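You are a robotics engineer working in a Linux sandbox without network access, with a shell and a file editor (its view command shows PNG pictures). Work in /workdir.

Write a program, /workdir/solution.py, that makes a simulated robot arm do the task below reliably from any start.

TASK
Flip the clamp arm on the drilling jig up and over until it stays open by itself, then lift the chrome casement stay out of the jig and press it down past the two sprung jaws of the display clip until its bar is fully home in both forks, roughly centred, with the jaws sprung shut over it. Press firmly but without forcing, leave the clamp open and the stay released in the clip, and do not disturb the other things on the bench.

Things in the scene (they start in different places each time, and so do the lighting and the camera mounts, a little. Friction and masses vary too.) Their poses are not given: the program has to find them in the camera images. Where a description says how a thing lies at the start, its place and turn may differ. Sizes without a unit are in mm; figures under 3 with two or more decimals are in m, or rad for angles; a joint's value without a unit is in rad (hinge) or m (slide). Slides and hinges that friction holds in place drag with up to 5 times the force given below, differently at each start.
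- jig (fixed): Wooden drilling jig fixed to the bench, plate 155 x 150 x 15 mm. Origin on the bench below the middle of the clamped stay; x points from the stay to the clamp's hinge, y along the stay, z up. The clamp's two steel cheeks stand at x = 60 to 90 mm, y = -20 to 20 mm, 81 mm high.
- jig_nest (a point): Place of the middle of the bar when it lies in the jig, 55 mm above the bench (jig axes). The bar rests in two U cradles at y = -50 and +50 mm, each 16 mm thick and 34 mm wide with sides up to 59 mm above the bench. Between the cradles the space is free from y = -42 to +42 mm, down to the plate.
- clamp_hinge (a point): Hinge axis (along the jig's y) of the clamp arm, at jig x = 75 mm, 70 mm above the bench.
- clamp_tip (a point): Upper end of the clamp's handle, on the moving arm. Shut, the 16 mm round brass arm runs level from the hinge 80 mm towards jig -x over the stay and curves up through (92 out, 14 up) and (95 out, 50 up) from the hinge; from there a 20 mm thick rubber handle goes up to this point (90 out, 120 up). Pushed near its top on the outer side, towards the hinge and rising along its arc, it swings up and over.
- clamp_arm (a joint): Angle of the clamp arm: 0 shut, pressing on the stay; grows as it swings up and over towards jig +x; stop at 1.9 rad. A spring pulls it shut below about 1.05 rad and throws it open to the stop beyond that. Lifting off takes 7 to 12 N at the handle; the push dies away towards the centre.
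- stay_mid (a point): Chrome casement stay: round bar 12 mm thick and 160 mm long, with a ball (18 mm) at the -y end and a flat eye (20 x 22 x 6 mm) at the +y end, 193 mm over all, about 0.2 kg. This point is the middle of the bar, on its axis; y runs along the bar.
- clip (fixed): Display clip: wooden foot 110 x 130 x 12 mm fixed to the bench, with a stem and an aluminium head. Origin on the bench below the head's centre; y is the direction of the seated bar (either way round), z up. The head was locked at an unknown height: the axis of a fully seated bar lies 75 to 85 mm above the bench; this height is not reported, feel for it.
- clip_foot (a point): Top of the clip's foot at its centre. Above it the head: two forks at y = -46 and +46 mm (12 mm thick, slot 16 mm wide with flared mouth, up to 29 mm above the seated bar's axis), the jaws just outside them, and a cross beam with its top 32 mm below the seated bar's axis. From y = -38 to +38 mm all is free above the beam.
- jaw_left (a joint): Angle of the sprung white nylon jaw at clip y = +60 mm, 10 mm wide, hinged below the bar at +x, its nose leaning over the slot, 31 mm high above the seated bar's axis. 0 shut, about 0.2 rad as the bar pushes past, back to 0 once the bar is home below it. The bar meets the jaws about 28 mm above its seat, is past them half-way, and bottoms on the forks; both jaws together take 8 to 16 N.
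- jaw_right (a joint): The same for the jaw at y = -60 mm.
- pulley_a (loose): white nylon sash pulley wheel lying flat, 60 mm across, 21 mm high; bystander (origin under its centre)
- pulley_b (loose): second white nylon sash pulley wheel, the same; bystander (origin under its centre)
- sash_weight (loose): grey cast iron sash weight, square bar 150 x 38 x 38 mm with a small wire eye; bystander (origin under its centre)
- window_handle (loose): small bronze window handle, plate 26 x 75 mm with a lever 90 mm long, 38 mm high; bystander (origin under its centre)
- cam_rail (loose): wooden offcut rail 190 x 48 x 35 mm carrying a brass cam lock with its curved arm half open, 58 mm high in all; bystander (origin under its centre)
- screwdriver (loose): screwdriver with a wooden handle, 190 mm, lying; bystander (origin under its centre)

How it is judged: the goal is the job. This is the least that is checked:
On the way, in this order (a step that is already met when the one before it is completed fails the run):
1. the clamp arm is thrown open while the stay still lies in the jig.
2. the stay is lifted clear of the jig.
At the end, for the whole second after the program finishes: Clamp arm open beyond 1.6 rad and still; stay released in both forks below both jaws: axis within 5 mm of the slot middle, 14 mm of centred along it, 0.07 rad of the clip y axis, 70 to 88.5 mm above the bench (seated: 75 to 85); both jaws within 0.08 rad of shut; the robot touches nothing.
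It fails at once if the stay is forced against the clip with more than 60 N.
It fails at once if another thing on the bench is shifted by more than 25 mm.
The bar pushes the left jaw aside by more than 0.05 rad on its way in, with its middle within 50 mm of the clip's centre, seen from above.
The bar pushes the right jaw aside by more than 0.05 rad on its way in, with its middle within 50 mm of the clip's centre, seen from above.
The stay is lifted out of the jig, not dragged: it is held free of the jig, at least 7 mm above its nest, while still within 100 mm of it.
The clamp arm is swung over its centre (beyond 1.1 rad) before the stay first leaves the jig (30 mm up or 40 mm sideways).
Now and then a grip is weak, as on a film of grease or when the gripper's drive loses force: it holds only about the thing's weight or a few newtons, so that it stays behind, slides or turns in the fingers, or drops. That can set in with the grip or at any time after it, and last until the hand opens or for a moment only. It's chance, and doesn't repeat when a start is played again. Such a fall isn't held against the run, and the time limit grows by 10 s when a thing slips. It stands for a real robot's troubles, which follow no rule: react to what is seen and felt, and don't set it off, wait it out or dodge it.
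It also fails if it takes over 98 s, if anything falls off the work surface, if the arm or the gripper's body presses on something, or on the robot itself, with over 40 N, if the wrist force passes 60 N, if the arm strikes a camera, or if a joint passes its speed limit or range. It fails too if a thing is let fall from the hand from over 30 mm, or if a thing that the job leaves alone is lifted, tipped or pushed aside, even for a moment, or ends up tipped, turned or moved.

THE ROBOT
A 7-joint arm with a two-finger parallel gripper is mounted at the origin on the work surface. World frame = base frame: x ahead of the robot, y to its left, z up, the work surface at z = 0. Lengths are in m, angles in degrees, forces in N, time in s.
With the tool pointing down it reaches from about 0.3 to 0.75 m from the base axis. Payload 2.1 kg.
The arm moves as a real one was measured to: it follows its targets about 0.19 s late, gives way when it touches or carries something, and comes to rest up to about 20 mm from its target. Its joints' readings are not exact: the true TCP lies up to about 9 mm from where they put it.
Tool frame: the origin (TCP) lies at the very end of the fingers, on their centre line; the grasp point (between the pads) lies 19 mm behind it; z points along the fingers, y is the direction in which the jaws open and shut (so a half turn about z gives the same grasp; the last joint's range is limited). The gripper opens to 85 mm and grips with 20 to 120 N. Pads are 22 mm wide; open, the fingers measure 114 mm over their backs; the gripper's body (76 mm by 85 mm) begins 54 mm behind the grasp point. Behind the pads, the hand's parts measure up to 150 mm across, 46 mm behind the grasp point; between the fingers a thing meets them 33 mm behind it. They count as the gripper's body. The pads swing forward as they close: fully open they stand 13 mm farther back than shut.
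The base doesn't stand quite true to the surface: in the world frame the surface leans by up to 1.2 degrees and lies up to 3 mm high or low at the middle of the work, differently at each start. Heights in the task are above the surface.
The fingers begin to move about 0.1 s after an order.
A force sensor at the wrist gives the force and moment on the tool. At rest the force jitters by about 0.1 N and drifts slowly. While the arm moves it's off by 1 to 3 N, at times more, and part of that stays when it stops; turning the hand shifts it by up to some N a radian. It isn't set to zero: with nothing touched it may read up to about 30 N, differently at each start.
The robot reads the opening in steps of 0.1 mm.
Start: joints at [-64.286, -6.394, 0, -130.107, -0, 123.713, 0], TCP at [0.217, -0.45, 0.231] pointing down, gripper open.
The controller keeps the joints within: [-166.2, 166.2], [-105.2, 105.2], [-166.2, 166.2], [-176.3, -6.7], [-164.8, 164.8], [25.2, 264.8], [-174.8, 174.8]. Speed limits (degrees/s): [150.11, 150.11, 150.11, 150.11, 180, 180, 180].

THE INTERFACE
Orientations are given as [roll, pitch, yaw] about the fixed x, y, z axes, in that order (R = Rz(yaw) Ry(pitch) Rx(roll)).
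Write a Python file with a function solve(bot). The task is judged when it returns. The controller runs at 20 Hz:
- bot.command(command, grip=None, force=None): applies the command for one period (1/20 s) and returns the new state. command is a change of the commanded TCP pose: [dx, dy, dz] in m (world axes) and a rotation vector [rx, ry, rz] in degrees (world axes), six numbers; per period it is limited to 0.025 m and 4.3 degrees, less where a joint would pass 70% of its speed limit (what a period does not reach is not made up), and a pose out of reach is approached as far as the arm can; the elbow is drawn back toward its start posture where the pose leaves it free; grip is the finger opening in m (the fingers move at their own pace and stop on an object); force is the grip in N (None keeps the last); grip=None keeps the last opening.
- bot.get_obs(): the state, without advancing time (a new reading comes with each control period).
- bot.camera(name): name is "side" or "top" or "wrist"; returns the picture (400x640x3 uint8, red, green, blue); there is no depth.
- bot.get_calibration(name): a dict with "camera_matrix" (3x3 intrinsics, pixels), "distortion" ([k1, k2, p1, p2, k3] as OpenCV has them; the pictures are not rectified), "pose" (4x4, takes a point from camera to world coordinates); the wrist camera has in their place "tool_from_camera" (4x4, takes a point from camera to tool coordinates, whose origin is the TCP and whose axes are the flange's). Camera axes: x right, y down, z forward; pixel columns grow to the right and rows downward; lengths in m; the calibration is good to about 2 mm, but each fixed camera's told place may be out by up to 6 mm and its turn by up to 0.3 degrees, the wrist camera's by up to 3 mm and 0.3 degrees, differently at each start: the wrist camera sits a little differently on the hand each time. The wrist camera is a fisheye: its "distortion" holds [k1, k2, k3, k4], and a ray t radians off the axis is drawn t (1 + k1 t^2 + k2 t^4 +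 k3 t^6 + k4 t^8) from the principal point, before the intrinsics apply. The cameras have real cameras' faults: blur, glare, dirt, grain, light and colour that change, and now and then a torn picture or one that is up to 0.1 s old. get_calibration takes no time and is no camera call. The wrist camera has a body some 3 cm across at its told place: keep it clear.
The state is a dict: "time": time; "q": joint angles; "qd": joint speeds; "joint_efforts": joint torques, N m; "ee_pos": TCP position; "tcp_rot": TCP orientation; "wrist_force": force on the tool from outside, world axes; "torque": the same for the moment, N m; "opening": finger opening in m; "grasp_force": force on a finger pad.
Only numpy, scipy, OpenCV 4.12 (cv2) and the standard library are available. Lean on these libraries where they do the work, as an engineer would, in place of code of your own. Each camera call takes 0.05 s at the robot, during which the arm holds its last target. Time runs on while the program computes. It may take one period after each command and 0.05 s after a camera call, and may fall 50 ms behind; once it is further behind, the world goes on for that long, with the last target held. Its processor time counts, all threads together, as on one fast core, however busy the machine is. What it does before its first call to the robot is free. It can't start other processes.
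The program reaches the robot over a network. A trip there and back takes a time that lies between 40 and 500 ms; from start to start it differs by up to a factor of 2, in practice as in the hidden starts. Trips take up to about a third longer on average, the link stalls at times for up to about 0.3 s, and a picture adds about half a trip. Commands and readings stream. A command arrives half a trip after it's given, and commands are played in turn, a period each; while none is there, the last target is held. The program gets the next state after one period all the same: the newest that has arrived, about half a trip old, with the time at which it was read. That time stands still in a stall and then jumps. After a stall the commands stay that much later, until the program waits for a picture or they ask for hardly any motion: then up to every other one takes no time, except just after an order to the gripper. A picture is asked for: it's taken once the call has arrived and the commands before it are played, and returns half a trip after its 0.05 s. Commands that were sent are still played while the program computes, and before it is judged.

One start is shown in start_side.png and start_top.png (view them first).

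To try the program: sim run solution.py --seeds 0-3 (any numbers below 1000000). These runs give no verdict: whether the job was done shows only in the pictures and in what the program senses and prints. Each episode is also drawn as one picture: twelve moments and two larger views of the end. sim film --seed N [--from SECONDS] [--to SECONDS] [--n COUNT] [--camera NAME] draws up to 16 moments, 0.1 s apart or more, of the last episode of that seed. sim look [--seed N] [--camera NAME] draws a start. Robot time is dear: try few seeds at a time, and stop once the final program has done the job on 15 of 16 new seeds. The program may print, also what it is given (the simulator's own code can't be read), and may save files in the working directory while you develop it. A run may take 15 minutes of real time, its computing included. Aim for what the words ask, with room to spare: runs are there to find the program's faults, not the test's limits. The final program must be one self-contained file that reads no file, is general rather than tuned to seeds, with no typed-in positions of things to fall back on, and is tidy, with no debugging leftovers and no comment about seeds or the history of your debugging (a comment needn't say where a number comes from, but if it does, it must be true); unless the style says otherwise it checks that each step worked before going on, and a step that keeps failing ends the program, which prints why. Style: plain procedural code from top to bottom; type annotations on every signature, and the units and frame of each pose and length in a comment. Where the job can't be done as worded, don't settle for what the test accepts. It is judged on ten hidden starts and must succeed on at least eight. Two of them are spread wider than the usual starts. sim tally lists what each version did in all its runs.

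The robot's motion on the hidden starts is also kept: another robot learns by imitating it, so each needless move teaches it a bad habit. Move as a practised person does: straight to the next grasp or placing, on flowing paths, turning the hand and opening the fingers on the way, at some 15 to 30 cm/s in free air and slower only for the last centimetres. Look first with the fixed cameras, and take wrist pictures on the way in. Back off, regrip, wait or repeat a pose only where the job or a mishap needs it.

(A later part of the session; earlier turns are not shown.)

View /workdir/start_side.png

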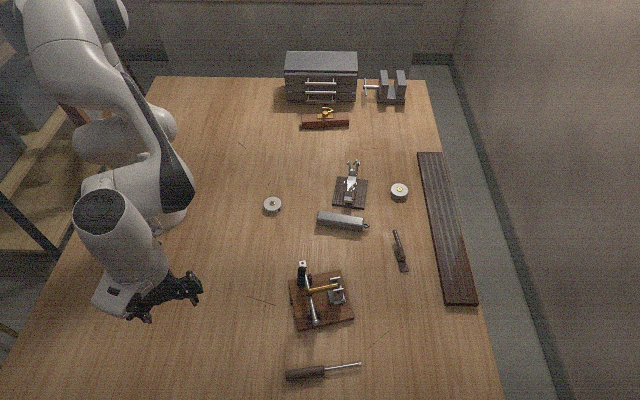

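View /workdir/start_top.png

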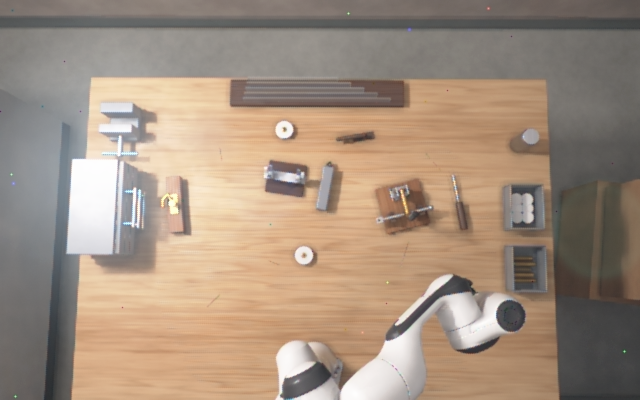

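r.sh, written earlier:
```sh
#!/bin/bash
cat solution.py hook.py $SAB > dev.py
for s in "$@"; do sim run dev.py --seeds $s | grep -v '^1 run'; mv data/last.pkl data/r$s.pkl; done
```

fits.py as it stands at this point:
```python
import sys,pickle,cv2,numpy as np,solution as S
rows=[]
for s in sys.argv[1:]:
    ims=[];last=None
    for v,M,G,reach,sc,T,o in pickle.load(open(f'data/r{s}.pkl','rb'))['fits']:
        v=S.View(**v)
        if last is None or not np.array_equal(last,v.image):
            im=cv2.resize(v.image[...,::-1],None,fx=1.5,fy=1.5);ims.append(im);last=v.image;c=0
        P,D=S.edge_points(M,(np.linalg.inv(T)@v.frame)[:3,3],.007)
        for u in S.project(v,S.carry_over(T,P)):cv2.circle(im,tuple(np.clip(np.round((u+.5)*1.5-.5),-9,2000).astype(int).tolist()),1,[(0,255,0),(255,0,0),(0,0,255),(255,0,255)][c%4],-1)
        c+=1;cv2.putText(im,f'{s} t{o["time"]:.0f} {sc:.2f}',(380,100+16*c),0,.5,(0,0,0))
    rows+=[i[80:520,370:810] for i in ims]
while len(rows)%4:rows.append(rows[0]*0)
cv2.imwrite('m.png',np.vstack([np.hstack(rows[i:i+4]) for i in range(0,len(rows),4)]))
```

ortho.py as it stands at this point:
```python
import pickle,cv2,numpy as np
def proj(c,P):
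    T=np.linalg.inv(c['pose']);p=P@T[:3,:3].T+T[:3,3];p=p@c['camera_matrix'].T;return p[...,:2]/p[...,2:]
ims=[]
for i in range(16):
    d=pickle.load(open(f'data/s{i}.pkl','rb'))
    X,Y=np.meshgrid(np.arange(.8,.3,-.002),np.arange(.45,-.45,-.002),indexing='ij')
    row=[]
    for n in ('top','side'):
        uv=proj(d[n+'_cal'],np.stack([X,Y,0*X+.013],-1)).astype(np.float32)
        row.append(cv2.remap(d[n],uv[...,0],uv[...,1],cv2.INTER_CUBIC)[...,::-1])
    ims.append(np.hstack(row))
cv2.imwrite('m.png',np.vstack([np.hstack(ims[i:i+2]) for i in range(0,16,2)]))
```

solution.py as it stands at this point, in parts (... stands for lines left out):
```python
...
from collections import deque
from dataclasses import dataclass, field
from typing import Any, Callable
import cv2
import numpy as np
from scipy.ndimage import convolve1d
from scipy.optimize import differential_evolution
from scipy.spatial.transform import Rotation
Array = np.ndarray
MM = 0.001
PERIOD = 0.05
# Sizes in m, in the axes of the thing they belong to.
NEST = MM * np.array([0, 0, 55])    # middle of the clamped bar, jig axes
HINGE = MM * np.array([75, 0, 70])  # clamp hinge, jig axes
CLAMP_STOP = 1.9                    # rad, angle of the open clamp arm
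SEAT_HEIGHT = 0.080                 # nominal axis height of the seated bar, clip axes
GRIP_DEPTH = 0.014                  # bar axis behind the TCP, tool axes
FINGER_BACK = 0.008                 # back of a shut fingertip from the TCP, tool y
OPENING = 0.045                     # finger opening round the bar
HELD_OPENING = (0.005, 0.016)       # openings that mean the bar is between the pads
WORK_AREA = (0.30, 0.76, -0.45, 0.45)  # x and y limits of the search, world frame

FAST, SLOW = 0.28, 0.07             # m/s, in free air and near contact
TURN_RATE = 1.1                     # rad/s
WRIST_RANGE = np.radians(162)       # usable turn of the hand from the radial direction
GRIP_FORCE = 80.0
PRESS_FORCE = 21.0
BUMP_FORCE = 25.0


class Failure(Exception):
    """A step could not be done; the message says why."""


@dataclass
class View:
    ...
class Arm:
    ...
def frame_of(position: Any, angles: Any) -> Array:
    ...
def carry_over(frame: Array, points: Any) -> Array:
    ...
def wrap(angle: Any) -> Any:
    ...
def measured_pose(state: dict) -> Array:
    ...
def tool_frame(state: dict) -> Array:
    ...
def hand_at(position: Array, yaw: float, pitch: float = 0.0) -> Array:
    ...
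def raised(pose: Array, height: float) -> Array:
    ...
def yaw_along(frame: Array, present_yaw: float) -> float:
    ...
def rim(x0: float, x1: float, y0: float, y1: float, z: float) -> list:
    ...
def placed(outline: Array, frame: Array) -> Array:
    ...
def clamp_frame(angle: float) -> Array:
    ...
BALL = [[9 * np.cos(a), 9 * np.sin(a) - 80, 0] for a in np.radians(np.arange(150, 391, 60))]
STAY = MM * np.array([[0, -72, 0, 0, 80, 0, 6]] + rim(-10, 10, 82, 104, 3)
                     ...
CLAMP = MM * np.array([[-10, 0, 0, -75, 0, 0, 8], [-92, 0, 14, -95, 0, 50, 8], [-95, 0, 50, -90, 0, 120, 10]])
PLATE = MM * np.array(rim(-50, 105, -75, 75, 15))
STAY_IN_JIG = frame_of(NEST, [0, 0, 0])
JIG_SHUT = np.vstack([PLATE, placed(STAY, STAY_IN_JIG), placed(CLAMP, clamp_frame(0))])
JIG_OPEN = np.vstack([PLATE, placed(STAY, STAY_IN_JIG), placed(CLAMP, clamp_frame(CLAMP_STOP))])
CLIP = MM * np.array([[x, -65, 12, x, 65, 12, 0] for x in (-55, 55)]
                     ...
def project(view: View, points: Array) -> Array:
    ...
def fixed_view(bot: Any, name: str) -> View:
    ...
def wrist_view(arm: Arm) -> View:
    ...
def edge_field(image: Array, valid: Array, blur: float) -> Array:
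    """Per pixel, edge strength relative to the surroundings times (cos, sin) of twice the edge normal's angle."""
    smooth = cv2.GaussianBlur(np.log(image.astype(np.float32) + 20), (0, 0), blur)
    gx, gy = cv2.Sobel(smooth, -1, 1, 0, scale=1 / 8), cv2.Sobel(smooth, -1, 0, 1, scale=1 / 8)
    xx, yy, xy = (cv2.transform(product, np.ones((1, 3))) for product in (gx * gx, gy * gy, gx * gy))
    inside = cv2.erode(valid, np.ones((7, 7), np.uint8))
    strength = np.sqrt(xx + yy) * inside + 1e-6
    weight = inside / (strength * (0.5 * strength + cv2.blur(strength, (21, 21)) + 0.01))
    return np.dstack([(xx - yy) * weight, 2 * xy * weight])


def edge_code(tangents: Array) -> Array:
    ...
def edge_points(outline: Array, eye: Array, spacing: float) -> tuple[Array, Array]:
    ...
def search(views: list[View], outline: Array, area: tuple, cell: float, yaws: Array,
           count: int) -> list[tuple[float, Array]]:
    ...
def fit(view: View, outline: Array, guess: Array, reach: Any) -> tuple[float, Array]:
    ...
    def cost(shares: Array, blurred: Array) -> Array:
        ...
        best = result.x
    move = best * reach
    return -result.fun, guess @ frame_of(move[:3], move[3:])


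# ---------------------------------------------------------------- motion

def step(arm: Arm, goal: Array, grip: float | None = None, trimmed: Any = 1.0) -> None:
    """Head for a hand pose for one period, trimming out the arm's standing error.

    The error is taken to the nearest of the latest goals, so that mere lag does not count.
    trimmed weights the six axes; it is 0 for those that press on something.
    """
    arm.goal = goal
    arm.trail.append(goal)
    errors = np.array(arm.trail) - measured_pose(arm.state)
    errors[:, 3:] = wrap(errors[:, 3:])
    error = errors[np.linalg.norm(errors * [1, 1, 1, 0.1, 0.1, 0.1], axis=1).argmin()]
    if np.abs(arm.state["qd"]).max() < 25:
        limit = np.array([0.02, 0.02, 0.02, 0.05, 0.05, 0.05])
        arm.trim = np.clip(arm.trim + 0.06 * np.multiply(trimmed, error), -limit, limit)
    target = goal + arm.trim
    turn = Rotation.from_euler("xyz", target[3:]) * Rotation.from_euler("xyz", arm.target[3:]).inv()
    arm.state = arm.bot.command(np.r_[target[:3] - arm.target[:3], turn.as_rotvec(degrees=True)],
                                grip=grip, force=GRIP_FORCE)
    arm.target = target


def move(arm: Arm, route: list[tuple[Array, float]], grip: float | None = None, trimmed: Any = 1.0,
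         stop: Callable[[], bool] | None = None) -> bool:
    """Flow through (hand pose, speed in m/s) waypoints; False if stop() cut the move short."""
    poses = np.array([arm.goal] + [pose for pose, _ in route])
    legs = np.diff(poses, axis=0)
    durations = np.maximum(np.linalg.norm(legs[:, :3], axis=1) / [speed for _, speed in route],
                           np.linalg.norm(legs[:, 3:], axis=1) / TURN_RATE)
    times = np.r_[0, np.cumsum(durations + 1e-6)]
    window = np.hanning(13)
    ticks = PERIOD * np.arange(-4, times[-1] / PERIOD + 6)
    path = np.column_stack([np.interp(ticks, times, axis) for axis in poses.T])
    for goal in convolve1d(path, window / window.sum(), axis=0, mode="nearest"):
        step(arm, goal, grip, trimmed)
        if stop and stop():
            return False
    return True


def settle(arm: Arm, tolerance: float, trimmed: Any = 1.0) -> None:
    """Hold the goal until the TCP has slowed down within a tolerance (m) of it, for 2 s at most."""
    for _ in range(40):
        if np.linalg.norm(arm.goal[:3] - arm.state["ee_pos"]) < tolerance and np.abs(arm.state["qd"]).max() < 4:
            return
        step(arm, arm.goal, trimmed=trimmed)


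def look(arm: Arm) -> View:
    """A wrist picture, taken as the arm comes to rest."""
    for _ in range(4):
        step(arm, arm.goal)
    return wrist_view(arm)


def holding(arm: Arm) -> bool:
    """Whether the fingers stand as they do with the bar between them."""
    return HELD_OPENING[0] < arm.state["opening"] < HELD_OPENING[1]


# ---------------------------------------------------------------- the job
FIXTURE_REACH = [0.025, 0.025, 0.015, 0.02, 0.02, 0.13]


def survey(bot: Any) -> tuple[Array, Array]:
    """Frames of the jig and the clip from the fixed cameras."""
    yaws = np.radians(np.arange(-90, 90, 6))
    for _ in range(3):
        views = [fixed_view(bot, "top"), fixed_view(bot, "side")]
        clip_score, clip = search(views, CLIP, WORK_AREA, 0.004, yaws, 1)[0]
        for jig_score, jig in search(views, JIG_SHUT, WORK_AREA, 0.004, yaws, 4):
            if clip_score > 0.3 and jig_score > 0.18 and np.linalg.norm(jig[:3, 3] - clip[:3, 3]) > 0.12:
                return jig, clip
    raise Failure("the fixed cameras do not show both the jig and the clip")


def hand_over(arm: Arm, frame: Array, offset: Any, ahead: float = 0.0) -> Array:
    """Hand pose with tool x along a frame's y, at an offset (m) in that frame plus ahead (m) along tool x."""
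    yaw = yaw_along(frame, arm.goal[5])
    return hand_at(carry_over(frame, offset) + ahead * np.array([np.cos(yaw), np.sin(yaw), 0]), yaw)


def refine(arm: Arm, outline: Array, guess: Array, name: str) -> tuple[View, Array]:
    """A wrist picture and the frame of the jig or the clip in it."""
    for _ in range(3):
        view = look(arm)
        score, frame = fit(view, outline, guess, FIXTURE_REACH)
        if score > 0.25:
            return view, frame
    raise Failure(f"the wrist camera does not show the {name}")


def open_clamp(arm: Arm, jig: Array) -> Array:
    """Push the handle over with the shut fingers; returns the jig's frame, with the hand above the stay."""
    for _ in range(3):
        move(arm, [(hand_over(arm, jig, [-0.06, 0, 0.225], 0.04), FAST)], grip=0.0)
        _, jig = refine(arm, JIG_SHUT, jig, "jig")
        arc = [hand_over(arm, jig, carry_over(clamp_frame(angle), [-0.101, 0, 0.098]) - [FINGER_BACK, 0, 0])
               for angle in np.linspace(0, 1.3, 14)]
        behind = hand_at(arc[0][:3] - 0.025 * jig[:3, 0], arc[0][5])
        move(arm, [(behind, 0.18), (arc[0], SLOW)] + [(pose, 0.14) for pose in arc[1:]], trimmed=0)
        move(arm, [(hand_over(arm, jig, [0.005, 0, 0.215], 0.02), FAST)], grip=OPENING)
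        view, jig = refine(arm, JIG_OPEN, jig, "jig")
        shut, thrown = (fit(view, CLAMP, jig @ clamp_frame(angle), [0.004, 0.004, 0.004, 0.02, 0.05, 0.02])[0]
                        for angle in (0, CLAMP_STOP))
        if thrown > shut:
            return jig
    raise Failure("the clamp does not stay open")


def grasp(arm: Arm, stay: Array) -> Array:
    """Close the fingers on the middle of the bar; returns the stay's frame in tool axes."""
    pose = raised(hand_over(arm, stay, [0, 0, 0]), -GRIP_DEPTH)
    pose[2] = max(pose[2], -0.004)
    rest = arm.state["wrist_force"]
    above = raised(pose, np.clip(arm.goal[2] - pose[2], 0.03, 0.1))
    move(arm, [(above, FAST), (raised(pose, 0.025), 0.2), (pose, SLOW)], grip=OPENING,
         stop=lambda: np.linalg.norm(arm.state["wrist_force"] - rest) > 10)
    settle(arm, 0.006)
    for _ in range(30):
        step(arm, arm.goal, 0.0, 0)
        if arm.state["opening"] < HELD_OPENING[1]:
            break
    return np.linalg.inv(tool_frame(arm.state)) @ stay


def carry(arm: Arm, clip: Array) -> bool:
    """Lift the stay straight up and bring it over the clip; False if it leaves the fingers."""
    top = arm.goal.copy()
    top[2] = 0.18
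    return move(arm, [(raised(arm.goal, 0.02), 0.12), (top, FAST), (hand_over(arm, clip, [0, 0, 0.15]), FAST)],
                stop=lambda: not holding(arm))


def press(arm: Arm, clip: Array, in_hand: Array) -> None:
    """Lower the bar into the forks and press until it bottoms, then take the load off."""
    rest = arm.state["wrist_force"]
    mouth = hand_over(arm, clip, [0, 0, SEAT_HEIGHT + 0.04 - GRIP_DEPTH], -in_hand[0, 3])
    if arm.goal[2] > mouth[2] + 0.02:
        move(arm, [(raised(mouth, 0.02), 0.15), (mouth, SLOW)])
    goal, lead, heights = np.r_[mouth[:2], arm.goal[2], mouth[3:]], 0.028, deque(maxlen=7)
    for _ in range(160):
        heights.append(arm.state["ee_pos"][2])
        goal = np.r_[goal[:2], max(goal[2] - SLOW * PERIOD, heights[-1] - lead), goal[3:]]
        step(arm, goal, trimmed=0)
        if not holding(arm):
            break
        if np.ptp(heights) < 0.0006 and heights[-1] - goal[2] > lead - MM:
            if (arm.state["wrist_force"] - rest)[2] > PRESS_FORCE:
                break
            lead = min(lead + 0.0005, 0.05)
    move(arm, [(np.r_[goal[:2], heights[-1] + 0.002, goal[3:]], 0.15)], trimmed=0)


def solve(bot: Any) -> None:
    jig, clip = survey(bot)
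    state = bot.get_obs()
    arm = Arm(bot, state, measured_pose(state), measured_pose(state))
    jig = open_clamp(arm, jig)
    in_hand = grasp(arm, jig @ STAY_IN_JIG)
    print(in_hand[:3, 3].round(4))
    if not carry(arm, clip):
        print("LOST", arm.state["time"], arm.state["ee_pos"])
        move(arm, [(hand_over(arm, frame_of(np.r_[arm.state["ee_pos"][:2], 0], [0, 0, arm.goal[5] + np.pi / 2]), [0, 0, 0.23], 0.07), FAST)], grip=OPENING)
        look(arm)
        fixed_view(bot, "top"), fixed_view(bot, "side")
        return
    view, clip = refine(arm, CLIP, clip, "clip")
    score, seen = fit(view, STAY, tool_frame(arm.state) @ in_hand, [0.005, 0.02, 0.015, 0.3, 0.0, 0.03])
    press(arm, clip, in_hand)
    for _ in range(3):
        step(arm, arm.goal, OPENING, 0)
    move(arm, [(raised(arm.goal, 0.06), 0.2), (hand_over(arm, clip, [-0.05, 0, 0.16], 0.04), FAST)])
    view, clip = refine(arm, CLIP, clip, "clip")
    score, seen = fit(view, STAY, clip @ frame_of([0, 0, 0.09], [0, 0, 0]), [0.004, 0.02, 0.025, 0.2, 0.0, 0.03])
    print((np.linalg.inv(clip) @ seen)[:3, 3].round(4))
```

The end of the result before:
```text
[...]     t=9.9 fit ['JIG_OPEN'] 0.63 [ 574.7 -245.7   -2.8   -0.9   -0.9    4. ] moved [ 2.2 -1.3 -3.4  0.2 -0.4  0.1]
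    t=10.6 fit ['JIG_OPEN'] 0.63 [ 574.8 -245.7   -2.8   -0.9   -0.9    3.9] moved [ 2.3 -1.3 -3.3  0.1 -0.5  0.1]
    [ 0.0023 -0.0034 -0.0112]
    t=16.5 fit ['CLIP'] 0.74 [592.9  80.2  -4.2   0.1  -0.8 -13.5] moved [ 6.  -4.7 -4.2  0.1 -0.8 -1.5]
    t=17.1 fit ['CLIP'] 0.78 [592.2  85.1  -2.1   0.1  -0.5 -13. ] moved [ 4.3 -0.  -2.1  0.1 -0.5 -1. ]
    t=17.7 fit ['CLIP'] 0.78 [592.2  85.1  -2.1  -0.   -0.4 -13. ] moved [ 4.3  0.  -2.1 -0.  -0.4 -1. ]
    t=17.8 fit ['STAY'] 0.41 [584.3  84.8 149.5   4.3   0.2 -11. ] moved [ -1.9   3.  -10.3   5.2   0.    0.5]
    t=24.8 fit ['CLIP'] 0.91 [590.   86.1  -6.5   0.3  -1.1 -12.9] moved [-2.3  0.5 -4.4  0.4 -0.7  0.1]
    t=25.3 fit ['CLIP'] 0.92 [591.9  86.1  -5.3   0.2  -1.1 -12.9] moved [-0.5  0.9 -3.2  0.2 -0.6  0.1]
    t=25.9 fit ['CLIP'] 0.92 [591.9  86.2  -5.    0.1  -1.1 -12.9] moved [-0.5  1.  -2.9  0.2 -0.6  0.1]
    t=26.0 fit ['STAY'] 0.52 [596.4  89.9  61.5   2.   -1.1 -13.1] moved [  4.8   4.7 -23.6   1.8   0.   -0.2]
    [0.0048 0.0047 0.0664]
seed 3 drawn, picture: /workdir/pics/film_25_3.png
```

```bash
cd /workdir; cat > t4.py <<'E'
import pickle,numpy as np,cv2,solution as S,sys
from scipy.spatial.transform import Rotation as R
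np.set_printoptions(precision=1,suppress=True,linewidth=200,floatmode='fixed',sign=' ')
def d(T):return np.r_[T[:3,3]*1e3,R.from_matrix(T[:3,:3]).as_euler('xyz',degrees=True)[[0,2]]]
def ring(r,y,z,a):
    p=[[r*np.cos(t),r*np.sin(t)+y,z] for t in np.radians(a)];return [u+v+[0] for u,v in zip(p,p[1:])]
def ef(k):
    def edge_field(image,valid,blur):
        sm=cv2.GaussianBlur(np.log(image.astype(np.float32)+20),(0,0),blur)
        sm=cv2.transform(sm,np.eye(3)*k-(k-1)/3)
        gx,gy=cv2.Sobel(sm,-1,1,0,scale=1/8),cv2.Sobel(sm,-1,0,1,scale=1/8)
        xx,yy,xy=(cv2.transform(p,np.ones((1,3))) for p in(gx*gx,gy*gy,gx*gy))
        ins=cv2.erode(valid,np.ones((7,7),np.uint8));st=np.sqrt(xx+yy)*ins+1e-6
        w=ins/(st*(.5*st+cv2.blur(st,(21,21))+.01));return np.dstack([(xx-yy)*w,2*xy*w])
    return edge_field
eye=S.rim(-10,10,82,104,3)
for k,name,M in[(1,'cur',S.STAY),(4,'cur',S.STAY),(4,'eye2',S.MM*np.array([[0,-72,0,0,80,0,6]]+eye*3+ring(9,-80,0,range(150,391,60)))),(4,'eyeonly',S.MM*np.array(eye*3))]:
    S.edge_field=ef(k);print(k,name)
    for s in (0,1,2,3,4,5,1003,1005):
        F=[f for f in pickle.load(open(f'data/r{s}.pkl','rb'))['fits'] if len(f[1]) in(6,9) and f[3][3]>.1]
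        out=[]
        v,_,G,reach,_,_,o=F[0];sc,T=S.fit(S.View(**v),M,G,reach);D=np.linalg.inv(G)@T;out+=['%.2f'%sc,d(D),'eye',S.carry_over(D,[0,.093,0])*1e3]
        v,_,G,reach,_,_,o=F[1];sc,T=S.fit(S.View(**v),M,G,reach);out+=['%.2f'%sc,d(np.linalg.inv(G)@T)+[0,0,90,0,0]]
        print(s,*out)
E
python3 t4.py
```

```text
1 cur
0 0.41 [-0.8  6.7 -9.2  5.0  0.7] eye [-1.9 99.4 -1.1] 0.50 [ 4.4  8.5 74.3  0.5 -0.0]
1 0.43 [  2.5   4.3 -12.0   1.9  -0.1] eye [ 2.6 97.3 -8.9] 0.59 [ 4.0 -2.8 71.1 -5.4 -0.6]
2 0.42 [ -0.5   8.0 -20.3  10.2   0.3] eye [-1.0 99.5 -3.8] 0.49 [ 4.1  9.9 70.5  0.9 -0.1]
3 0.41 [ -1.9   3.0 -10.3   5.2   0.5] eye [-2.7 95.6 -1.8] 0.52 [ 4.8  4.7 66.4  1.8 -0.2]
4 0.40 [ -1.3   9.9 -14.2   8.4   1.0] eye [ -2.8 101.9  -0.7] 0.54 [ 4.6 11.7 72.3 -1.1 -0.0]
5 0.40 [-0.5  5.2 -6.4 -1.9  0.4] eye [-1.2 98.2 -9.4] 0.48 [ 5.7  6.7 69.7 -1.7 -0.9]
1003 0.36 [ 2.0  4.3 -4.9 -1.2  0.4] eye [ 1.3 97.3 -6.8] 0.37 [   1.7   14.2  121.8    3.3    0.8]
1005 0.38 [ 1.9  9.3 -3.6 -9.5  1.1] eye [  0.1 101.0 -19.0] 0.46 [ 5.8  4.8 71.9 -6.3  0.2]
4 cur
0 0.46 [-0.4  6.7 -9.1  4.8  1.1] eye [-2.1 99.4 -1.2] 0.57 [  4.3   8.1  74.4   0.4   0.1]
1 0.44 [  2.7   4.1 -12.9   3.1   0.1] eye [ 2.6 97.0 -7.8] 0.61 [ 4.2 -3.3 70.3 -4.8 -0.8]
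2 0.47 [ -0.4   8.6 -17.6   7.4   0.1] eye [ -0.6 100.9  -5.7] 0.58 [  4.0   9.9  70.3   1.1   0.1]
3 0.45 [ -1.8   3.0 -10.2   4.7   0.6] eye [-2.7 95.7 -2.6] 0.58 [  4.6   2.6  66.7   6.0   0.8]
4 0.45 [ -1.1   9.9 -14.0   7.4   1.1] eye [ -2.9 102.1  -2.0] 0.59 [ 4.8 11.4 71.8 -0.9  0.1]
5 0.47 [  0.3   5.2 -17.4   4.7   0.6] eye [-0.7 97.9 -9.7] 0.55 [ 5.7  6.3 69.7 -1.3 -0.7]
1003 0.40 [  2.1   2.8 -11.1   7.6   1.0] eye [  0.6  95.0   1.2] 0.36 [  4.0  20.1 114.0  -0.6   0.1]
1005 0.43 [  0.7   5.5 -15.9   3.9   0.6] eye [-0.2 98.3 -9.5] 0.52 [  4.2   1.6  68.7   0.1   0.1]
4 eye2
0 0.57 [-1.2  5.9 -0.3  0.4  0.7] eye [-2.3 98.8  0.3] 0.62 [ 2.2  5.8 82.1 -0.3  0.2]
1 0.56 [ 1.1  3.3 -2.6 -1.8 -0.7] eye [ 2.2 96.3 -5.5] 0.63 [ 4.2 -2.9 70.6 -5.7 -1.0]
2 0.59 [-0.8  7.4 -8.0  1.8 -0.0] eye [ -0.8 100.3  -5.1] 0.61 [  4.0   9.8  70.3   1.1   0.2]
3 0.58 [ -1.7   3.0 -10.1   4.5   0.7] eye [-2.8 95.7 -2.7] 0.61 [  3.0   1.4  73.7   3.5   0.5]
4 0.57 [-1.6  7.3 -7.1  7.0  1.4] eye [-3.8 99.6  4.2] 0.61 [ 4.7 11.5 72.2 -1.5  0.1]
5 0.59 [-0.6  4.3 -7.5 -0.1  0.5] eye [-1.3 97.3 -7.7] 0.60 [ 3.5  4.7 76.7 -2.6 -1.0]
1003 0.54 [ 1.1  1.5 -0.2  2.0  0.5] eye [  0.3  94.4   2.9] 0.38 [  6.2  -2.5 102.8  10.9  -2.5]
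1005 0.56 [-0.6  4.4 -5.0 -1.0  0.1] eye [-0.7 97.4 -6.7] 0.57 [ 4.2  1.7 68.7 -0.6  0.1]
4 eyeonly
0 0.89 [-2.3  4.4 -0.5  3.5  0.5] eye [-3.2 97.2  5.2] 0.79 [ 0.4  4.9 84.1 -0.1 -0.3]
1 0.94 [ 2.0  2.8 13.1 -8.1  0.3] eye [  1.6  94.9   0.1] 0.72 [  2.1  -2.7  93.8 -14.8  -0.8]
2 0.93 [-1.4  6.8  0.8 -2.4 -0.2] eye [-1.1 99.8 -3.1] 0.71 [ 1.1  7.5 85.5 -3.9 -0.3]
3 0.94 [-2.0  2.4 -2.8  0.6  0.6] eye [-3.0 95.3 -1.8] 0.76 [ 1.1 -0.1 99.0 -8.1  0.4]
4 0.90 [-3.1  5.7  3.0  2.5  0.9] eye [-4.5 98.6  7.1] 0.69 [ 2.3  9.1 91.2 -7.6 -0.0]
5 0.94 [-2.5  3.5 -4.7 -0.3 -0.5] eye [-1.7 96.5 -5.2] 0.78 [ 2.4  3.5 86.3 -5.5 -0.5]
1003 0.86 [ 2.0  1.4  4.2 -1.0  0.9] eye [  0.5  94.3   2.6] 0.32 [  3.5 -13.6  88.1   1.6  -0.8]
1005 0.92 [-1.2  4.0 -2.1 -1.7 -0.1] eye [-1.0 96.9 -5.0] 0.71 [ 1.7  0.4 86.5 -7.3 -0.2]
```

```bash
cd /workdir; python3 - <<'E'
s=open('solution.py').read()
s=s[:s.index('# ---------------------------------------------------------------- the job')]
a=s.index('BALL = ');b=s.index('CLIP = MM')
s=s[:a]+'''BALL_RING = [[9 * np.cos(angle), 9 * np.sin(angle) - 80, 0] for angle in np.radians(np.arange(150, 391, 60))]
BALL = [start + end + [0] for start, end in zip(BALL_RING, BALL_RING[1:])]
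BAR = MM * np.array([[0, -72, 0, 0, 80, 0, 5.5]])
# Highlights blur the chrome bar's outline, so the stay's two ends count threefold.
STAY = np.vstack([BAR, MM * np.array(3 * (rim(-10, 10, 82, 104, 3) + BALL))])
CLAMP = MM * np.array([[-10, 0, 0, -75, 0, 0, 8], [-92, 0, 14, -95, 0, 50, 8], [-95, 0, 50, -90, 0, 120, 10]])
STAY_IN_JIG = frame_of(NEST, [0, 0, 0])
LOADED_PLATE = np.vstack([MM * np.array(rim(-50, 105, -75, 75, 15)), placed(BAR, STAY_IN_JIG)])
JIG_SHUT = np.vstack([LOADED_PLATE, placed(CLAMP, clamp_frame(0))])
JIG_OPEN = np.vstack([LOADED_PLATE, placed(CLAMP, clamp_frame(CLAMP_STOP))])
'''+s[b:]
s=s.replace('''    gx, gy = cv2.Sobel''','''    smooth = cv2.transform(smooth, 2.5 * np.eye(3) - 0.5)  # colour counts more than shade
    gx, gy = cv2.Sobel''')
s=s.replace('''def settle(arm: Arm, tolerance: float, trimmed: Any = 1.0) -> None:
    """Hold the goal until the TCP has slowed down within a tolerance (m) of it, for 2 s at most."""
    for _ in range(40):
        if np.linalg.norm(arm.goal[:3] - arm.state["ee_pos"]) < tolerance and np.abs(arm.state["qd"]).max() < 4:
            return
        step(arm, arm.goal, trimmed=trimmed)


def look(arm: Arm) -> View:
    """A wrist picture, taken as the arm comes to rest."""
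    for _ in range(4):
        step(arm, arm.goal)
    return wrist_view(arm)
''','''def settle(arm: Arm, tolerance: float) -> None:
    """Hold the goal until the TCP has slowed down within a tolerance (m) of it, for 1.5 s at most."""
    for _ in range(30):
        if np.linalg.norm(arm.goal[:3] - arm.state["ee_pos"]) < tolerance and np.abs(arm.state["qd"]).max() < 8:
            return
        step(arm, arm.goal)


def look(arm: Arm) -> View:
    """A wrist picture, taken as the arm comes to rest."""
    settle(arm, 0.025)
    return wrist_view(arm)


def take_load_off(arm: Arm) -> None:
    """Bring the goal back up to where the hand really is."""
    move(arm, [(raised(arm.goal, max(arm.state["ee_pos"][2] + 0.002 - arm.goal[2], 0)), 0.15)], trimmed=0)
''')
s=s.replace("trimmed: Any = 1.0","trimming: bool = True").replace("trimmed=0","trimming=False").replace("grip, trimmed)","grip, trimming)")
s=s.replace("    trimmed weights the six axes; it is 0 for those that press on something.\n","    Trimming is switched off while the hand presses on something.\n")
s=s.replace('''if np.abs(arm.state["qd"]).max() < 25:''','''if trimming and np.abs(arm.state["qd"]).max() < 25:''').replace("np.multiply(trimmed, error)","error")
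s=s.replace("BUMP_FORCE = 25.0\n","""BUMP_FORCE = 10.0

# How far a fit may stray from its guess: m along, then rad about, the thing's x, y and z.
FIXTURE_REACH = [0.025, 0.025, 0.015, 0.02, 0.02, 0.13]
CLAMP_REACH = [0.004, 0.004, 0.004, 0.02, 0.05, 0.02]
NEST_REACH = [0.002, 0.008, 0.002, 0.01, 0, 0.01]
HELD_REACH = [0.004, 0.015, 0.015, 0.12, 0, 0.01]
SLOT_REACH = [0.006, 0.02, 0.025, 0.15, 0, 0.04]
LOOSE_REACH = [0.015, 0.02, 0.025, 0.25, 0, 0.08]
FIXTURE_SEEN, STAY_SEEN = 0.25, 0.42  # least fit scores that are believed
""")
s=s.replace("HELD_OPENING = (","SLOT_AIM = -0.003                   # clip x at which the bar enters: clear of the jaws' backs\nHELD_OPENING = (")
s+='''# ---------------------------------------------------------------- the job

def survey(bot: Any) -> tuple[Array, Array]:
    """Frames of the jig and the clip from the fixed cameras."""
    yaws = np.radians(np.arange(-90, 90, 6))
    for _ in range(3):
        views = [fixed_view(bot, "top"), fixed_view(bot, "side")]
        clip_score, clip = search(views, CLIP, WORK_AREA, 0.004, yaws, 1)[0]
        for jig_score, jig in search(views, JIG_SHUT, WORK_AREA, 0.004, yaws, 4):
            if clip_score > 0.3 and jig_score > 0.18 and np.linalg.norm(jig[:3, 3] - clip[:3, 3]) > 0.12:
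                return jig, clip
    raise Failure("the fixed cameras do not show both the jig and the clip")


def hand_over(arm: Arm, frame: Array, offset: Any, ahead: float = 0.0) -> Array:
    """Hand pose with tool x along a frame's y, at an offset (m) in that frame plus ahead (m) along tool x."""
    yaw = yaw_along(frame, arm.goal[5])
    return hand_at(carry_over(frame, offset) + ahead * np.array([np.cos(yaw), np.sin(yaw), 0]), yaw)


def refine(arm: Arm, outline: Array, guess: Array, name: str) -> tuple[View, Array]:
    """A wrist picture and the frame of the jig or the clip in it."""
    for _ in range(3):
        view = look(arm)
        score, frame = fit(view, outline, guess, FIXTURE_REACH)
        if score > FIXTURE_SEEN:
            return view, frame
    raise Failure(f"the wrist camera does not show the {name}")


def open_clamp(arm: Arm, jig: Array) -> Array:
    """Push the handle over with the shut fingers; returns the frame of the stay, with the hand above it."""
    for _ in range(3):
        move(arm, [(hand_over(arm, jig, [-0.06, 0, 0.225], 0.04), FAST)], grip=0.0)
        _, jig = refine(arm, JIG_SHUT, jig, "jig")
        contact = [-0.101, 0, 0.098]  # m, clamp axes: the handle's outer side, near its top
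        arc = [hand_over(arm, jig, carry_over(clamp_frame(angle), contact) - [FINGER_BACK, 0, 0])
               for angle in np.linspace(0, 1.3, 14)]
        behind = hand_at(arc[0][:3] - 0.025 * jig[:3, 0], arc[0][5])
        move(arm, [(behind, 0.18), (arc[0], SLOW)] + [(pose, 0.14) for pose in arc[1:]], trimming=False)
        move(arm, [(hand_over(arm, jig, [0.005, 0, 0.215], 0.02), FAST)], grip=OPENING)
        view, jig = refine(arm, JIG_OPEN, jig, "jig")
        shut, thrown = (fit(view, CLAMP, jig @ clamp_frame(angle), CLAMP_REACH)[0] for angle in (0, CLAMP_STOP))
        if thrown > shut:
            return fit(view, STAY, jig @ STAY_IN_JIG, NEST_REACH)[1]
        print("The clamp is still shut; pushing again.")
    raise Failure("the clamp does not stay open")


def grasp(arm: Arm, stay: Array) -> Array:
    """Close the fingers on the middle of the bar; returns the stay's frame in tool axes."""
    pose = raised(hand_over(arm, stay, [0, 0, 0]), -GRIP_DEPTH)
    rest = arm.state["wrist_force"]
    above = raised(pose, np.clip(arm.goal[2] - pose[2], 0.03, 0.1))
    if move(arm, [(above, FAST), (raised(pose, 0.025), 0.2), (pose, SLOW)], grip=OPENING,
            stop=lambda: np.linalg.norm(arm.state["wrist_force"] - rest) > BUMP_FORCE):
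        settle(arm, 0.007)
    else:
        take_load_off(arm)
    for _ in range(30):
        step(arm, arm.goal, 0.0, trimming=False)
        if arm.state["opening"] < HELD_OPENING[1]:
            break
    # The pads centre the bar and square it to tool x.
    seen = np.linalg.inv(tool_frame(arm.state)) @ stay
    pitch, turn = np.arcsin(-seen[2, 1]), -np.sign(seen[0, 1]) * np.pi / 2
    return frame_of(seen[:3, 3] * [1, 0, 1], [np.pi, 0, 0]) @ frame_of([0, 0, 0], [pitch, 0, turn])


def carry(arm: Arm, clip: Array) -> bool:
    """Lift the stay straight up and bring it over the clip; False if it leaves the fingers."""
    top = raised(arm.goal, CARRY_HEIGHT - arm.goal[2])
    route = [(raised(arm.goal, 0.02), 0.12), (top, FAST), (hand_over(arm, clip, [0, 0, 0.15]), FAST)]
    return move(arm, route, stop=lambda: not holding(arm))


def check_hold(arm: Arm, view: View, held: Array) -> Array:
    """The stay's frame in tool axes as a wrist picture shows it, held being the frame expected."""
    tool = tool_frame(arm.state)
    score, stay = fit(view, STAY, tool @ held, HELD_REACH)
    if score > STAY_SEEN:
        seen = np.linalg.inv(tool) @ stay
        return np.c_[held[:, :3], [seen[0, 3], seen[1, 3], held[2, 3], 1]]
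    turned = [tool @ held @ frame_of([0, 0, 0], [pitch, 0, 0]) for pitch in (-0.6, -0.4, -0.2, 0.2, 0.4, 0.6)]
    score, stay = max((fit(view, STAY, guess, HELD_REACH) for guess in turned), key=lambda found: found[0])
    return np.linalg.inv(tool) @ stay if score > STAY_SEEN else held


def press(arm: Arm, clip: Array, held: Array, aim: float) -> float:
    """Lower the bar at clip x = aim (m) until it bottoms, and take the load off.

    Returns the height (m) of the bar's axis above the clip's origin, had it not moved in the fingers.
    """
    rest = arm.state["wrist_force"]
    mouth = hand_over(arm, clip, [aim, 0, SEAT_HEIGHT + 0.04])
    mouth[4] = np.arctan(-held[2, 1] / held[0, 1])  # levels a bar that has turned in the fingers
    to_bar = Rotation.from_euler("xyz", mouth[3:]).apply(held[:3, 3])  # m, world axes
    mouth[:3] -= to_bar
    lined_up = raised(mouth, min(0.02, arm.goal[2] - mouth[2]))
    move(arm, [(lined_up, 0.15), (raised(lined_up, -0.05), SLOW)], stop=lambda: arm.goal[2] < lined_up[2] - 0.02)

    # The arm is a spring: keeping the goal a bounded lead (m) below the hand bounds the force.
    lead, heights = 0.03, deque(maxlen=7)
    for _ in range(160):
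        heights.append(arm.state["ee_pos"][2])
        drop = np.clip(arm.goal[2] - heights[-1] + lead, 0, SLOW * PERIOD)
        step(arm, raised(arm.goal, -drop), trimming=heights[-1] > mouth[2] + 0.005)
        if not holding(arm):
            break
        if np.ptp(heights) < 0.6 * MM and drop < MM:
            if (arm.state["wrist_force"] - rest)[2] > PRESS_FORCE:
                break
            lead = min(lead + 0.7 * MM, 0.05)
    take_load_off(arm)
    return heights[-1] + to_bar[2] - clip[2, 3]


def insert(arm: Arm, clip: Array, held: Array) -> Array:
    """From above the clip, line the bar up by sight and press it in; returns the clip's frame."""
    aim = SLOT_AIM
    for _ in range(3):
        view, clip = refine(arm, CLIP, clip, "clip")
        if not holding(arm):
            return clip
        held = check_hold(arm, view, held)
        if press(arm, clip, held, aim) < SEAT_HEIGHT + 0.02 or not holding(arm):
            return clip
        print("The bar stops on top of the clip; lifting it to aim again.")
        aim -= 0.004 * np.sign(carry_over(np.linalg.inv(clip), arm.state["ee_pos"])[0])
        move(arm, [(raised(arm.goal, 0.045), 0.15)])
    raise Failure("the bar does not enter the forks")


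def release(arm: Arm, clip: Array) -> None:
    """Let go and draw back to where the wrist camera sees the slot at a slant."""
    for _ in range(20):
        step(arm, arm.goal, OPENING, trimming=False)
        if arm.state["opening"] > HELD_OPENING[1]:
            break
    move(arm, [(raised(arm.goal, 0.06), 0.2), (hand_over(arm, clip, [-0.05, 0, 0.165], 0.04), FAST)])


def stay_in_slot(arm: Arm, clip: Array) -> Array | None:
    """The stay's frame in clip axes if the wrist camera shows it along the forks, else None."""
    for _ in range(2):
        view, clip = refine(arm, CLIP, clip, "clip")
        guesses = [clip @ frame_of([0, 0, SEAT_HEIGHT + 0.012], [0, 0, turn]) for turn in (0, np.pi)]
        score, stay = max((fit(view, STAY, guess, SLOT_REACH) for guess in guesses), key=lambda found: found[0])
        if score > STAY_SEEN:
            return np.linalg.inv(clip) @ stay
    return None


def find_stay(arm: Arm, spots: list[Array]) -> Array:
    """Look down on each spot (m, world frame) in turn for the lost stay; returns its frame, with the hand above it."""
    for x, y, _ in spots:
        spot = frame_of([x, y, 0], [0, 0, arm.goal[5] + np.pi / 2])
        clear = raised(arm.goal, max(CARRY_HEIGHT - arm.goal[2], 0))
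        move(arm, [(clear, FAST), (hand_over(arm, spot, [0, 0, 0.25], 0.06), FAST)], grip=OPENING)
        view, found = look(arm), []
        for height in (0.008, 0.05, 0.1):
            lift = frame_of([0, 0, height], [0, 0, 0])
            for _, guess in search([view], placed(STAY, lift), (x - 0.18, x + 0.18, y - 0.18, y + 0.18), 0.003,
                                   np.radians(np.arange(0, 360, 4)), 2):
                found.append(fit(view, STAY, guess @ lift, LOOSE_REACH))
        score, stay = max(found, key=lambda candidate: candidate[0])
        if score > STAY_SEEN:
            close = hand_over(arm, stay, [0, 0, 0], 0.03)
            move(arm, [(raised(close, CARRY_HEIGHT - close[2]), FAST)])
            score, stay = fit(look(arm), STAY, stay, LOOSE_REACH)
            if score > STAY_SEEN:
                return stay
    raise Failure("the stay slipped away and cannot be found")


def do_job(bot: Any) -> None:
    """Open the clamp, then move the stay until it is seen to be home."""
    jig, clip = survey(bot)
    state = bot.get_obs()
    arm = Arm(bot, state, measured_pose(state), measured_pose(state))
    stay, in_slot = open_clamp(arm, jig), None
    for _ in range(4):
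        held = grasp(arm, stay)
        if in_slot is not None:
            press(arm, clip, held, 0.0)
        elif carry(arm, clip):
            clip = insert(arm, clip, held)
        else:
            print("The stay left the fingers; looking for it.")
            stay = find_stay(arm, [arm.state["ee_pos"], jig[:3, 3], clip[:3, 3]])
            continue
        release(arm, clip)
        in_slot = stay_in_slot(arm, clip)
        if in_slot is None:
            print("The stay is not in the forks; looking for it.")
            stay = find_stay(arm, [clip[:3, 3], (clip[:3, 3] + jig[:3, 3]) / 2])
            continue
        along, top = in_slot[1, 3], carry_over(in_slot, [[0, -0.06, 0], [0, 0.06, 0]])[:, 2].max()
        print(f"The bar lies {along / MM:.0f} mm off centre and at most {top / MM:.0f} mm high at the jaws.")
        if abs(along) < 0.011 and top < SEAT_HEIGHT + 0.014:
            return
        stay = clip @ in_slot
    raise Failure("the stay is still not home after four grips")


def solve(bot: Any) -> None:
    """Do the job, or print why it had to stop."""
    try:
        do_job(bot)
        print("Done: the clamp is open and the stay is home.")
    except Failure as failure:
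        print(f"Stopped: {failure}.")
'''
s=s.replace("OPENING = 0.045 ","CARRY_HEIGHT = 0.18                 # world z at which TCP and stay clear the open clamp\nOPENING = 0.045 ")
open('solution.py','w').write(s)
E
cat > t5.py <<'E'
import pickle,numpy as np,solution as S
yaws=np.radians(np.arange(-90,90,6))
for i in range(16):
    d=pickle.load(open(f'data/s{i}.pkl','rb'))
    class B:
        camera=staticmethod(lambda n:d[n]);get_calibration=staticmethod(lambda n:d[n+'_cal'])
    V=[S.fixed_view(B,n) for n in('top','side')];out=[]
    for VV in(V,V[:1],V[1:]):
        c=S.search(VV,S.CLIP,S.WORK_AREA,.004,yaws,6);j=S.search(VV,S.JIG_SHUT,S.WORK_AREA,.004,yaws,8)
        if VV is V:C,J=c[0][1],j[0][1]
        far=lambda L,T:max([s for s,X in L if np.linalg.norm(X[:3,3]-T[:3,3])>.02]+[0])
        near=lambda L,T:max([s for s,X in L if np.linalg.norm(X[:3,3]-T[:3,3])<.02]+[0])
        out+=['clip %.2f/%.2f jig %.2f/%.2f |'%(near(c,C),far(c,C),near(j,J),far(j,J))]
    print(i,*out,(J[:2,3]*1e3).round(),(C[:2,3]*1e3).round())
E
python3 t5.py; ./r.sh 6 7 8
```

```text
0 clip 0.69/0.48 jig 0.35/0.28 | clip 0.75/0.53 jig 0.40/0.38 | clip 0.82/0.55 jig 0.40/0.30 | [512. 166.] [ 500. -150.]
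1 clip 0.56/0.39 jig 0.42/0.26 | clip 0.77/0.45 jig 0.50/0.32 | clip 0.81/0.55 jig 0.51/0.36 | [ 464. -138.] [536. 302.]
2 clip 0.79/0.50 jig 0.37/0.26 | clip 0.76/0.48 jig 0.39/0.29 | clip 0.82/0.52 jig 0.40/0.35 | [568. 158.] [ 484. -286.]
3 clip 0.77/0.52 jig 0.49/0.26 | clip 0.88/0.50 jig 0.52/0.34 | clip 0.74/0.56 jig 0.46/0.41 | [ 576. -242.] [588.  86.]
4 clip 0.70/0.46 jig 0.36/0.28 | clip 0.79/0.52 jig 0.41/0.36 | clip 0.70/0.42 jig 0.32/0.30 | [536. 130.] [ 652. -130.]
5 clip 0.83/0.52 jig 0.44/0.32 | clip 0.87/0.49 jig 0.45/0.30 | clip 0.84/0.54 jig 0.45/0.37 | [ 452. -150.] [564. 174.]
6 clip 0.64/0.45 jig 0.38/0.22 | clip 0.71/0.50 jig 0.35/0.26 | clip 0.75/0.49 jig 0.43/0.33 | [476. 258.] [ 464. -154.]
7 clip 0.75/0.49 jig 0.45/0.29 | clip 0.87/0.49 jig 0.49/0.38 | clip 0.75/0.46 jig 0.45/0.35 | [ 552. -126.] [556. 238.]
8 clip 0.76/0.56 jig 0.38/0.26 | clip 0.82/0.55 jig 0.37/0.30 | clip 0.82/0.50 jig 0.42/0.33 | [432. 202.] [ 628. -270.]
9 clip 0.45/0.35 jig 0.33/0.22 | clip 0.66/0.45 jig 0.30/0.24 | clip 0.70/0.47 jig 0.42/0.30 | [452. -74.] [524. 114.]
10 clip 0.77/0.49 jig 0.34/0.29 | clip 0.80/0.49 jig 0.38/0.34 | clip 0.79/0.51 jig 0.40/0.34 | [568. 174.] [ 504. -202.]
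11 clip 0.61/0.35 jig 0.29/0.25 | clip 0.80/0.54 jig 0.24/0.33 | clip 0.78/0.47 jig 0.41/0.36 | [592. 246.] [ 384. -262.]
12 clip 0.59/0.37 jig 0.37/0.27 | clip 0.67/0.48 jig 0.34/0.27 | clip 0.66/0.46 jig 0.46/0.35 | [ 584. -126.] [532. 294.]
13 clip 0.57/0.32 jig 0.32/0.27 | clip 0.72/0.44 jig 0.32/0.27 | clip 0.73/0.46 jig 0.40/0.34 | [ 556. -162.] [512. 246.]
14 clip 0.60/0.42 jig 0.34/0.28 | clip 0.65/0.41 jig 0.36/0.31 | clip 0.64/0.41 jig 0.37/0.44 | [ 628. -170.] [596. 242.]
15 clip 0.72/0.46 jig 0.39/0.27 | clip 0.77/0.50 jig 0.40/0.35 | clip 0.75/0.52 jig 0.41/0.31 | [452. 270.] [ 424. -174.]
seed 6: ran (26.36 s, 1.3 s of it while the program computed)
  peaks (forces smoothed over 0.04 s; joint_speed as a share of its limit): {'wrist_N': 26.65, 'joint_speed': 0.31}
  printed:
    t=6.2 fit ['JIG_SHUT'] 0.47 [484.8 256.9   3.2  -0.3  -0.1  -4.8] moved [ 8.9 -0.2  3.2 -0.3 -0.1  1.2]
    t=10.9 fit ['JIG_OPEN'] 0.57 [485.3 255.1  -0.2  -0.3  -0.5  -5. ] moved [ 0.6 -1.7 -3.4 -0.1 -0.4 -0.3]
    t=11.0 fit ['CLAMP'] 0.09 [565.7 253.3  71.2  -0.3  -2.9  -5. ] moved [ 5.9  4.8  0.6  0.  -2.4  0. ]
    t=11.1 fit ['CLAMP'] 0.82 [ 560.9  247.7   69.  -178.6   70.8  176.5] moved [ 0.9 -1.1  2.  -0.1  0.9 -0.2]
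    t=11.1 fit ['STAY'] 0.49 [483.2 250.2  54.2  -0.4  -0.5  -5. ] moved [-1.1 -5.5 -0.6 -0.1  0.   0.1]
    t=17.5 fit ['CLIP'] 0.48 [ 462.2 -161.3   11.4    0.3   -0.4   -7.1] moved [-1.  -7.4 11.4  0.3 -0.4 -1.1]
    t=17.6 fit ['STAY'] 0.46 [ 458.2 -144.1  152.8    3.2    0.8   -7.1] moved [ 1.2  4.3 -7.8  4.   0.  -0.2]
    t=24.7 fit ['CLIP'] 0.73 [ 458.2 -160.3    5.7    0.3   -0.3   -5.9] moved [-4.1  0.4 -5.7 -0.   0.   1.2]
    t=24.8 fit ['STAY'] 0.43 [ 462.6 -161.6   71.3   -3.7   -0.3   -7.4] moved [  4.9  -0.5 -26.5  -4.    0.   -1.5]
    t=24.9 fit ['STAY'] 0.33 [ 461.8 -154.5   77.9   -3.9    0.3  174. ] moved [ -3.4  -6.5 -19.9  -3.6   0.   -0.1]
    The bar lies -0 mm off centre and at most 70 mm high at the jaws.
    Done: the clamp is open and the stay is home.
seed 6 drawn, picture: /workdir/pics/film_26_6.png
seed 7: ran (25.57 s, 1.31 s of it while the program computed)
  peaks (forces smoothed over 0.04 s; joint_speed as a share of its limit): {'wrist_N': 26.19, 'joint_speed': 0.36}
  printed:
    t=4.5 fit ['JIG_SHUT'] 0.62 [ 550.5 -132.     2.1    0.3   -0.7  -10.5] moved [-0.2 -6.2  2.1  0.3 -0.7  1.5]
    t=9.5 fit ['JIG_OPEN'] 0.7 [ 552.6 -133.2   -1.8    0.3   -1.2  -10.5] moved [ 2.3 -0.7 -3.9  0.  -0.6  0. ]
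    t=9.6 fit ['CLAMP'] 0.12 [ 629.2 -147.    70.2    0.3   -0.1  -10.4] moved [ 4.4  0.8  0.3 -0.   1.1  0.1]
    t=9.7 fit ['CLAMP'] 0.89 [ 624.8 -148.    66.4  179.    71.2  168.4] moved [ 3.1 -1.   1.2  0.2  1.1  0.1]
    t=9.8 fit ['STAY'] 0.63 [ 549.2 -137.5   52.7    0.3   -1.2  -10.4] moved [-1.4 -4.7 -0.4  0.   0.   0.2]
    t=16.5 fit ['CLIP'] 0.73 [564.3 235.8   2.7   0.2  -0.8  13.5] moved [ 7.7 -3.9  2.7  0.2 -0.8  1.5]
    t=16.6 fit ['STAY'] 0.46 [551.4 239.3 160.4  -0.9   0.1  11.8] moved [-0.9  4.9  0.6 -1.2  0.   0.3]
    t=23.9 fit ['CLIP'] 0.94 [558.9 235.2   1.6   0.2  -1.3  13.6] moved [-5.4  0.7 -1.  -0.  -0.5  0.1]
    t=24.0 fit ['STAY'] 0.47 [561.7 236.2  78.6  -3.3  -1.3  14.4] moved [  4.6   0.5 -15.2  -3.5  -0.    0.9]
    t=24.1 fit ['STAY'] 0.34 [ 556.5  240.7   84.3   -5.8    1.3 -165.7] moved [-0.8 -6.1 -9.3 -5.6  0.   0.8]
    The bar lies 1 mm off centre and at most 80 mm high at the jaws.
    Done: the clamp is open and the stay is home.
seed 7 drawn, picture: /workdir/pics/film_27_7.png
seed 8: ran (27.14 s, 1.22 s of it while the program computed)
  peaks (forces smoothed over 0.04 s; joint_speed as a share of its limit): {'wrist_N': 22.6, 'joint_speed': 0.31}
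  printed:
    t=5.8 fit ['JIG_SHUT'] 0.49 [432.9 210.2   5.3  -1.2  -0.3  11.6] moved [ 2.6  7.8  5.3 -1.2 -0.3 -0.4]
    t=10.3 fit ['JIG_OPEN'] 0.63 [434.8 210.4  -3.   -0.9  -0.7  11.4] moved [ 1.8 -0.  -8.3  0.3 -0.4 -0.3]
    t=10.5 fit ['CLAMP'] 0.12 [510.8 225.5  68.5  -0.8   1.2  11.8] moved [ 3.3 -1.4  0.6  0.1  1.9  0.5]
    t=10.6 fit ['CLAMP'] 0.99 [ 507.3  225.8   64.4 -177.9   71.2 -166.8] moved [ 3.2 -0.3  1.   0.1  0.6  0.3]
    t=10.7 fit ['STAY'] 0.56 [433.6 206.5  51.8  -1.   -0.7  11.5] moved [-1.3 -4.5 -0.2 -0.   0.   0.1]
    t=17.3 fit ['CLIP'] 0.61 [ 625.7 -274.7   -2.9   -0.1   -0.4   -5.1] moved [-1.8 -4.9 -2.9 -0.1 -0.4  0.9]
    t=17.4 fit ['STAY'] 0.49 [ 630.4 -259.5  155.1   -0.3   -0.3   -5.7] moved [-0.9  4.9 -3.3  1.3  0.  -0.2]
    t=25.6 fit ['CLIP'] 0.91 [ 621.5 -274.4   -5.8    0.1   -0.1   -4.8] moved [-4.2 -0.1 -2.9  0.2  0.3  0.3]
    t=25.7 fit ['STAY'] 0.46 [ 623.6 -275.3   69.4   -1.9   -0.1   -4.1] moved [  2.2  -0.6 -16.8  -2.    0.    0.7]
    t=25.8 fit ['STAY'] 0.36 [ 628.7 -257.4   59.5   -5.     0.1  175.9] moved [ -5.8 -17.7 -26.8  -4.9   0.    0.7]
    The bar lies -1 mm off centre and at most 77 mm high at the jaws.
    Done: the clamp is open and the stay is home.
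seed 8 drawn, picture: /workdir/pics/film_28_8.png
```

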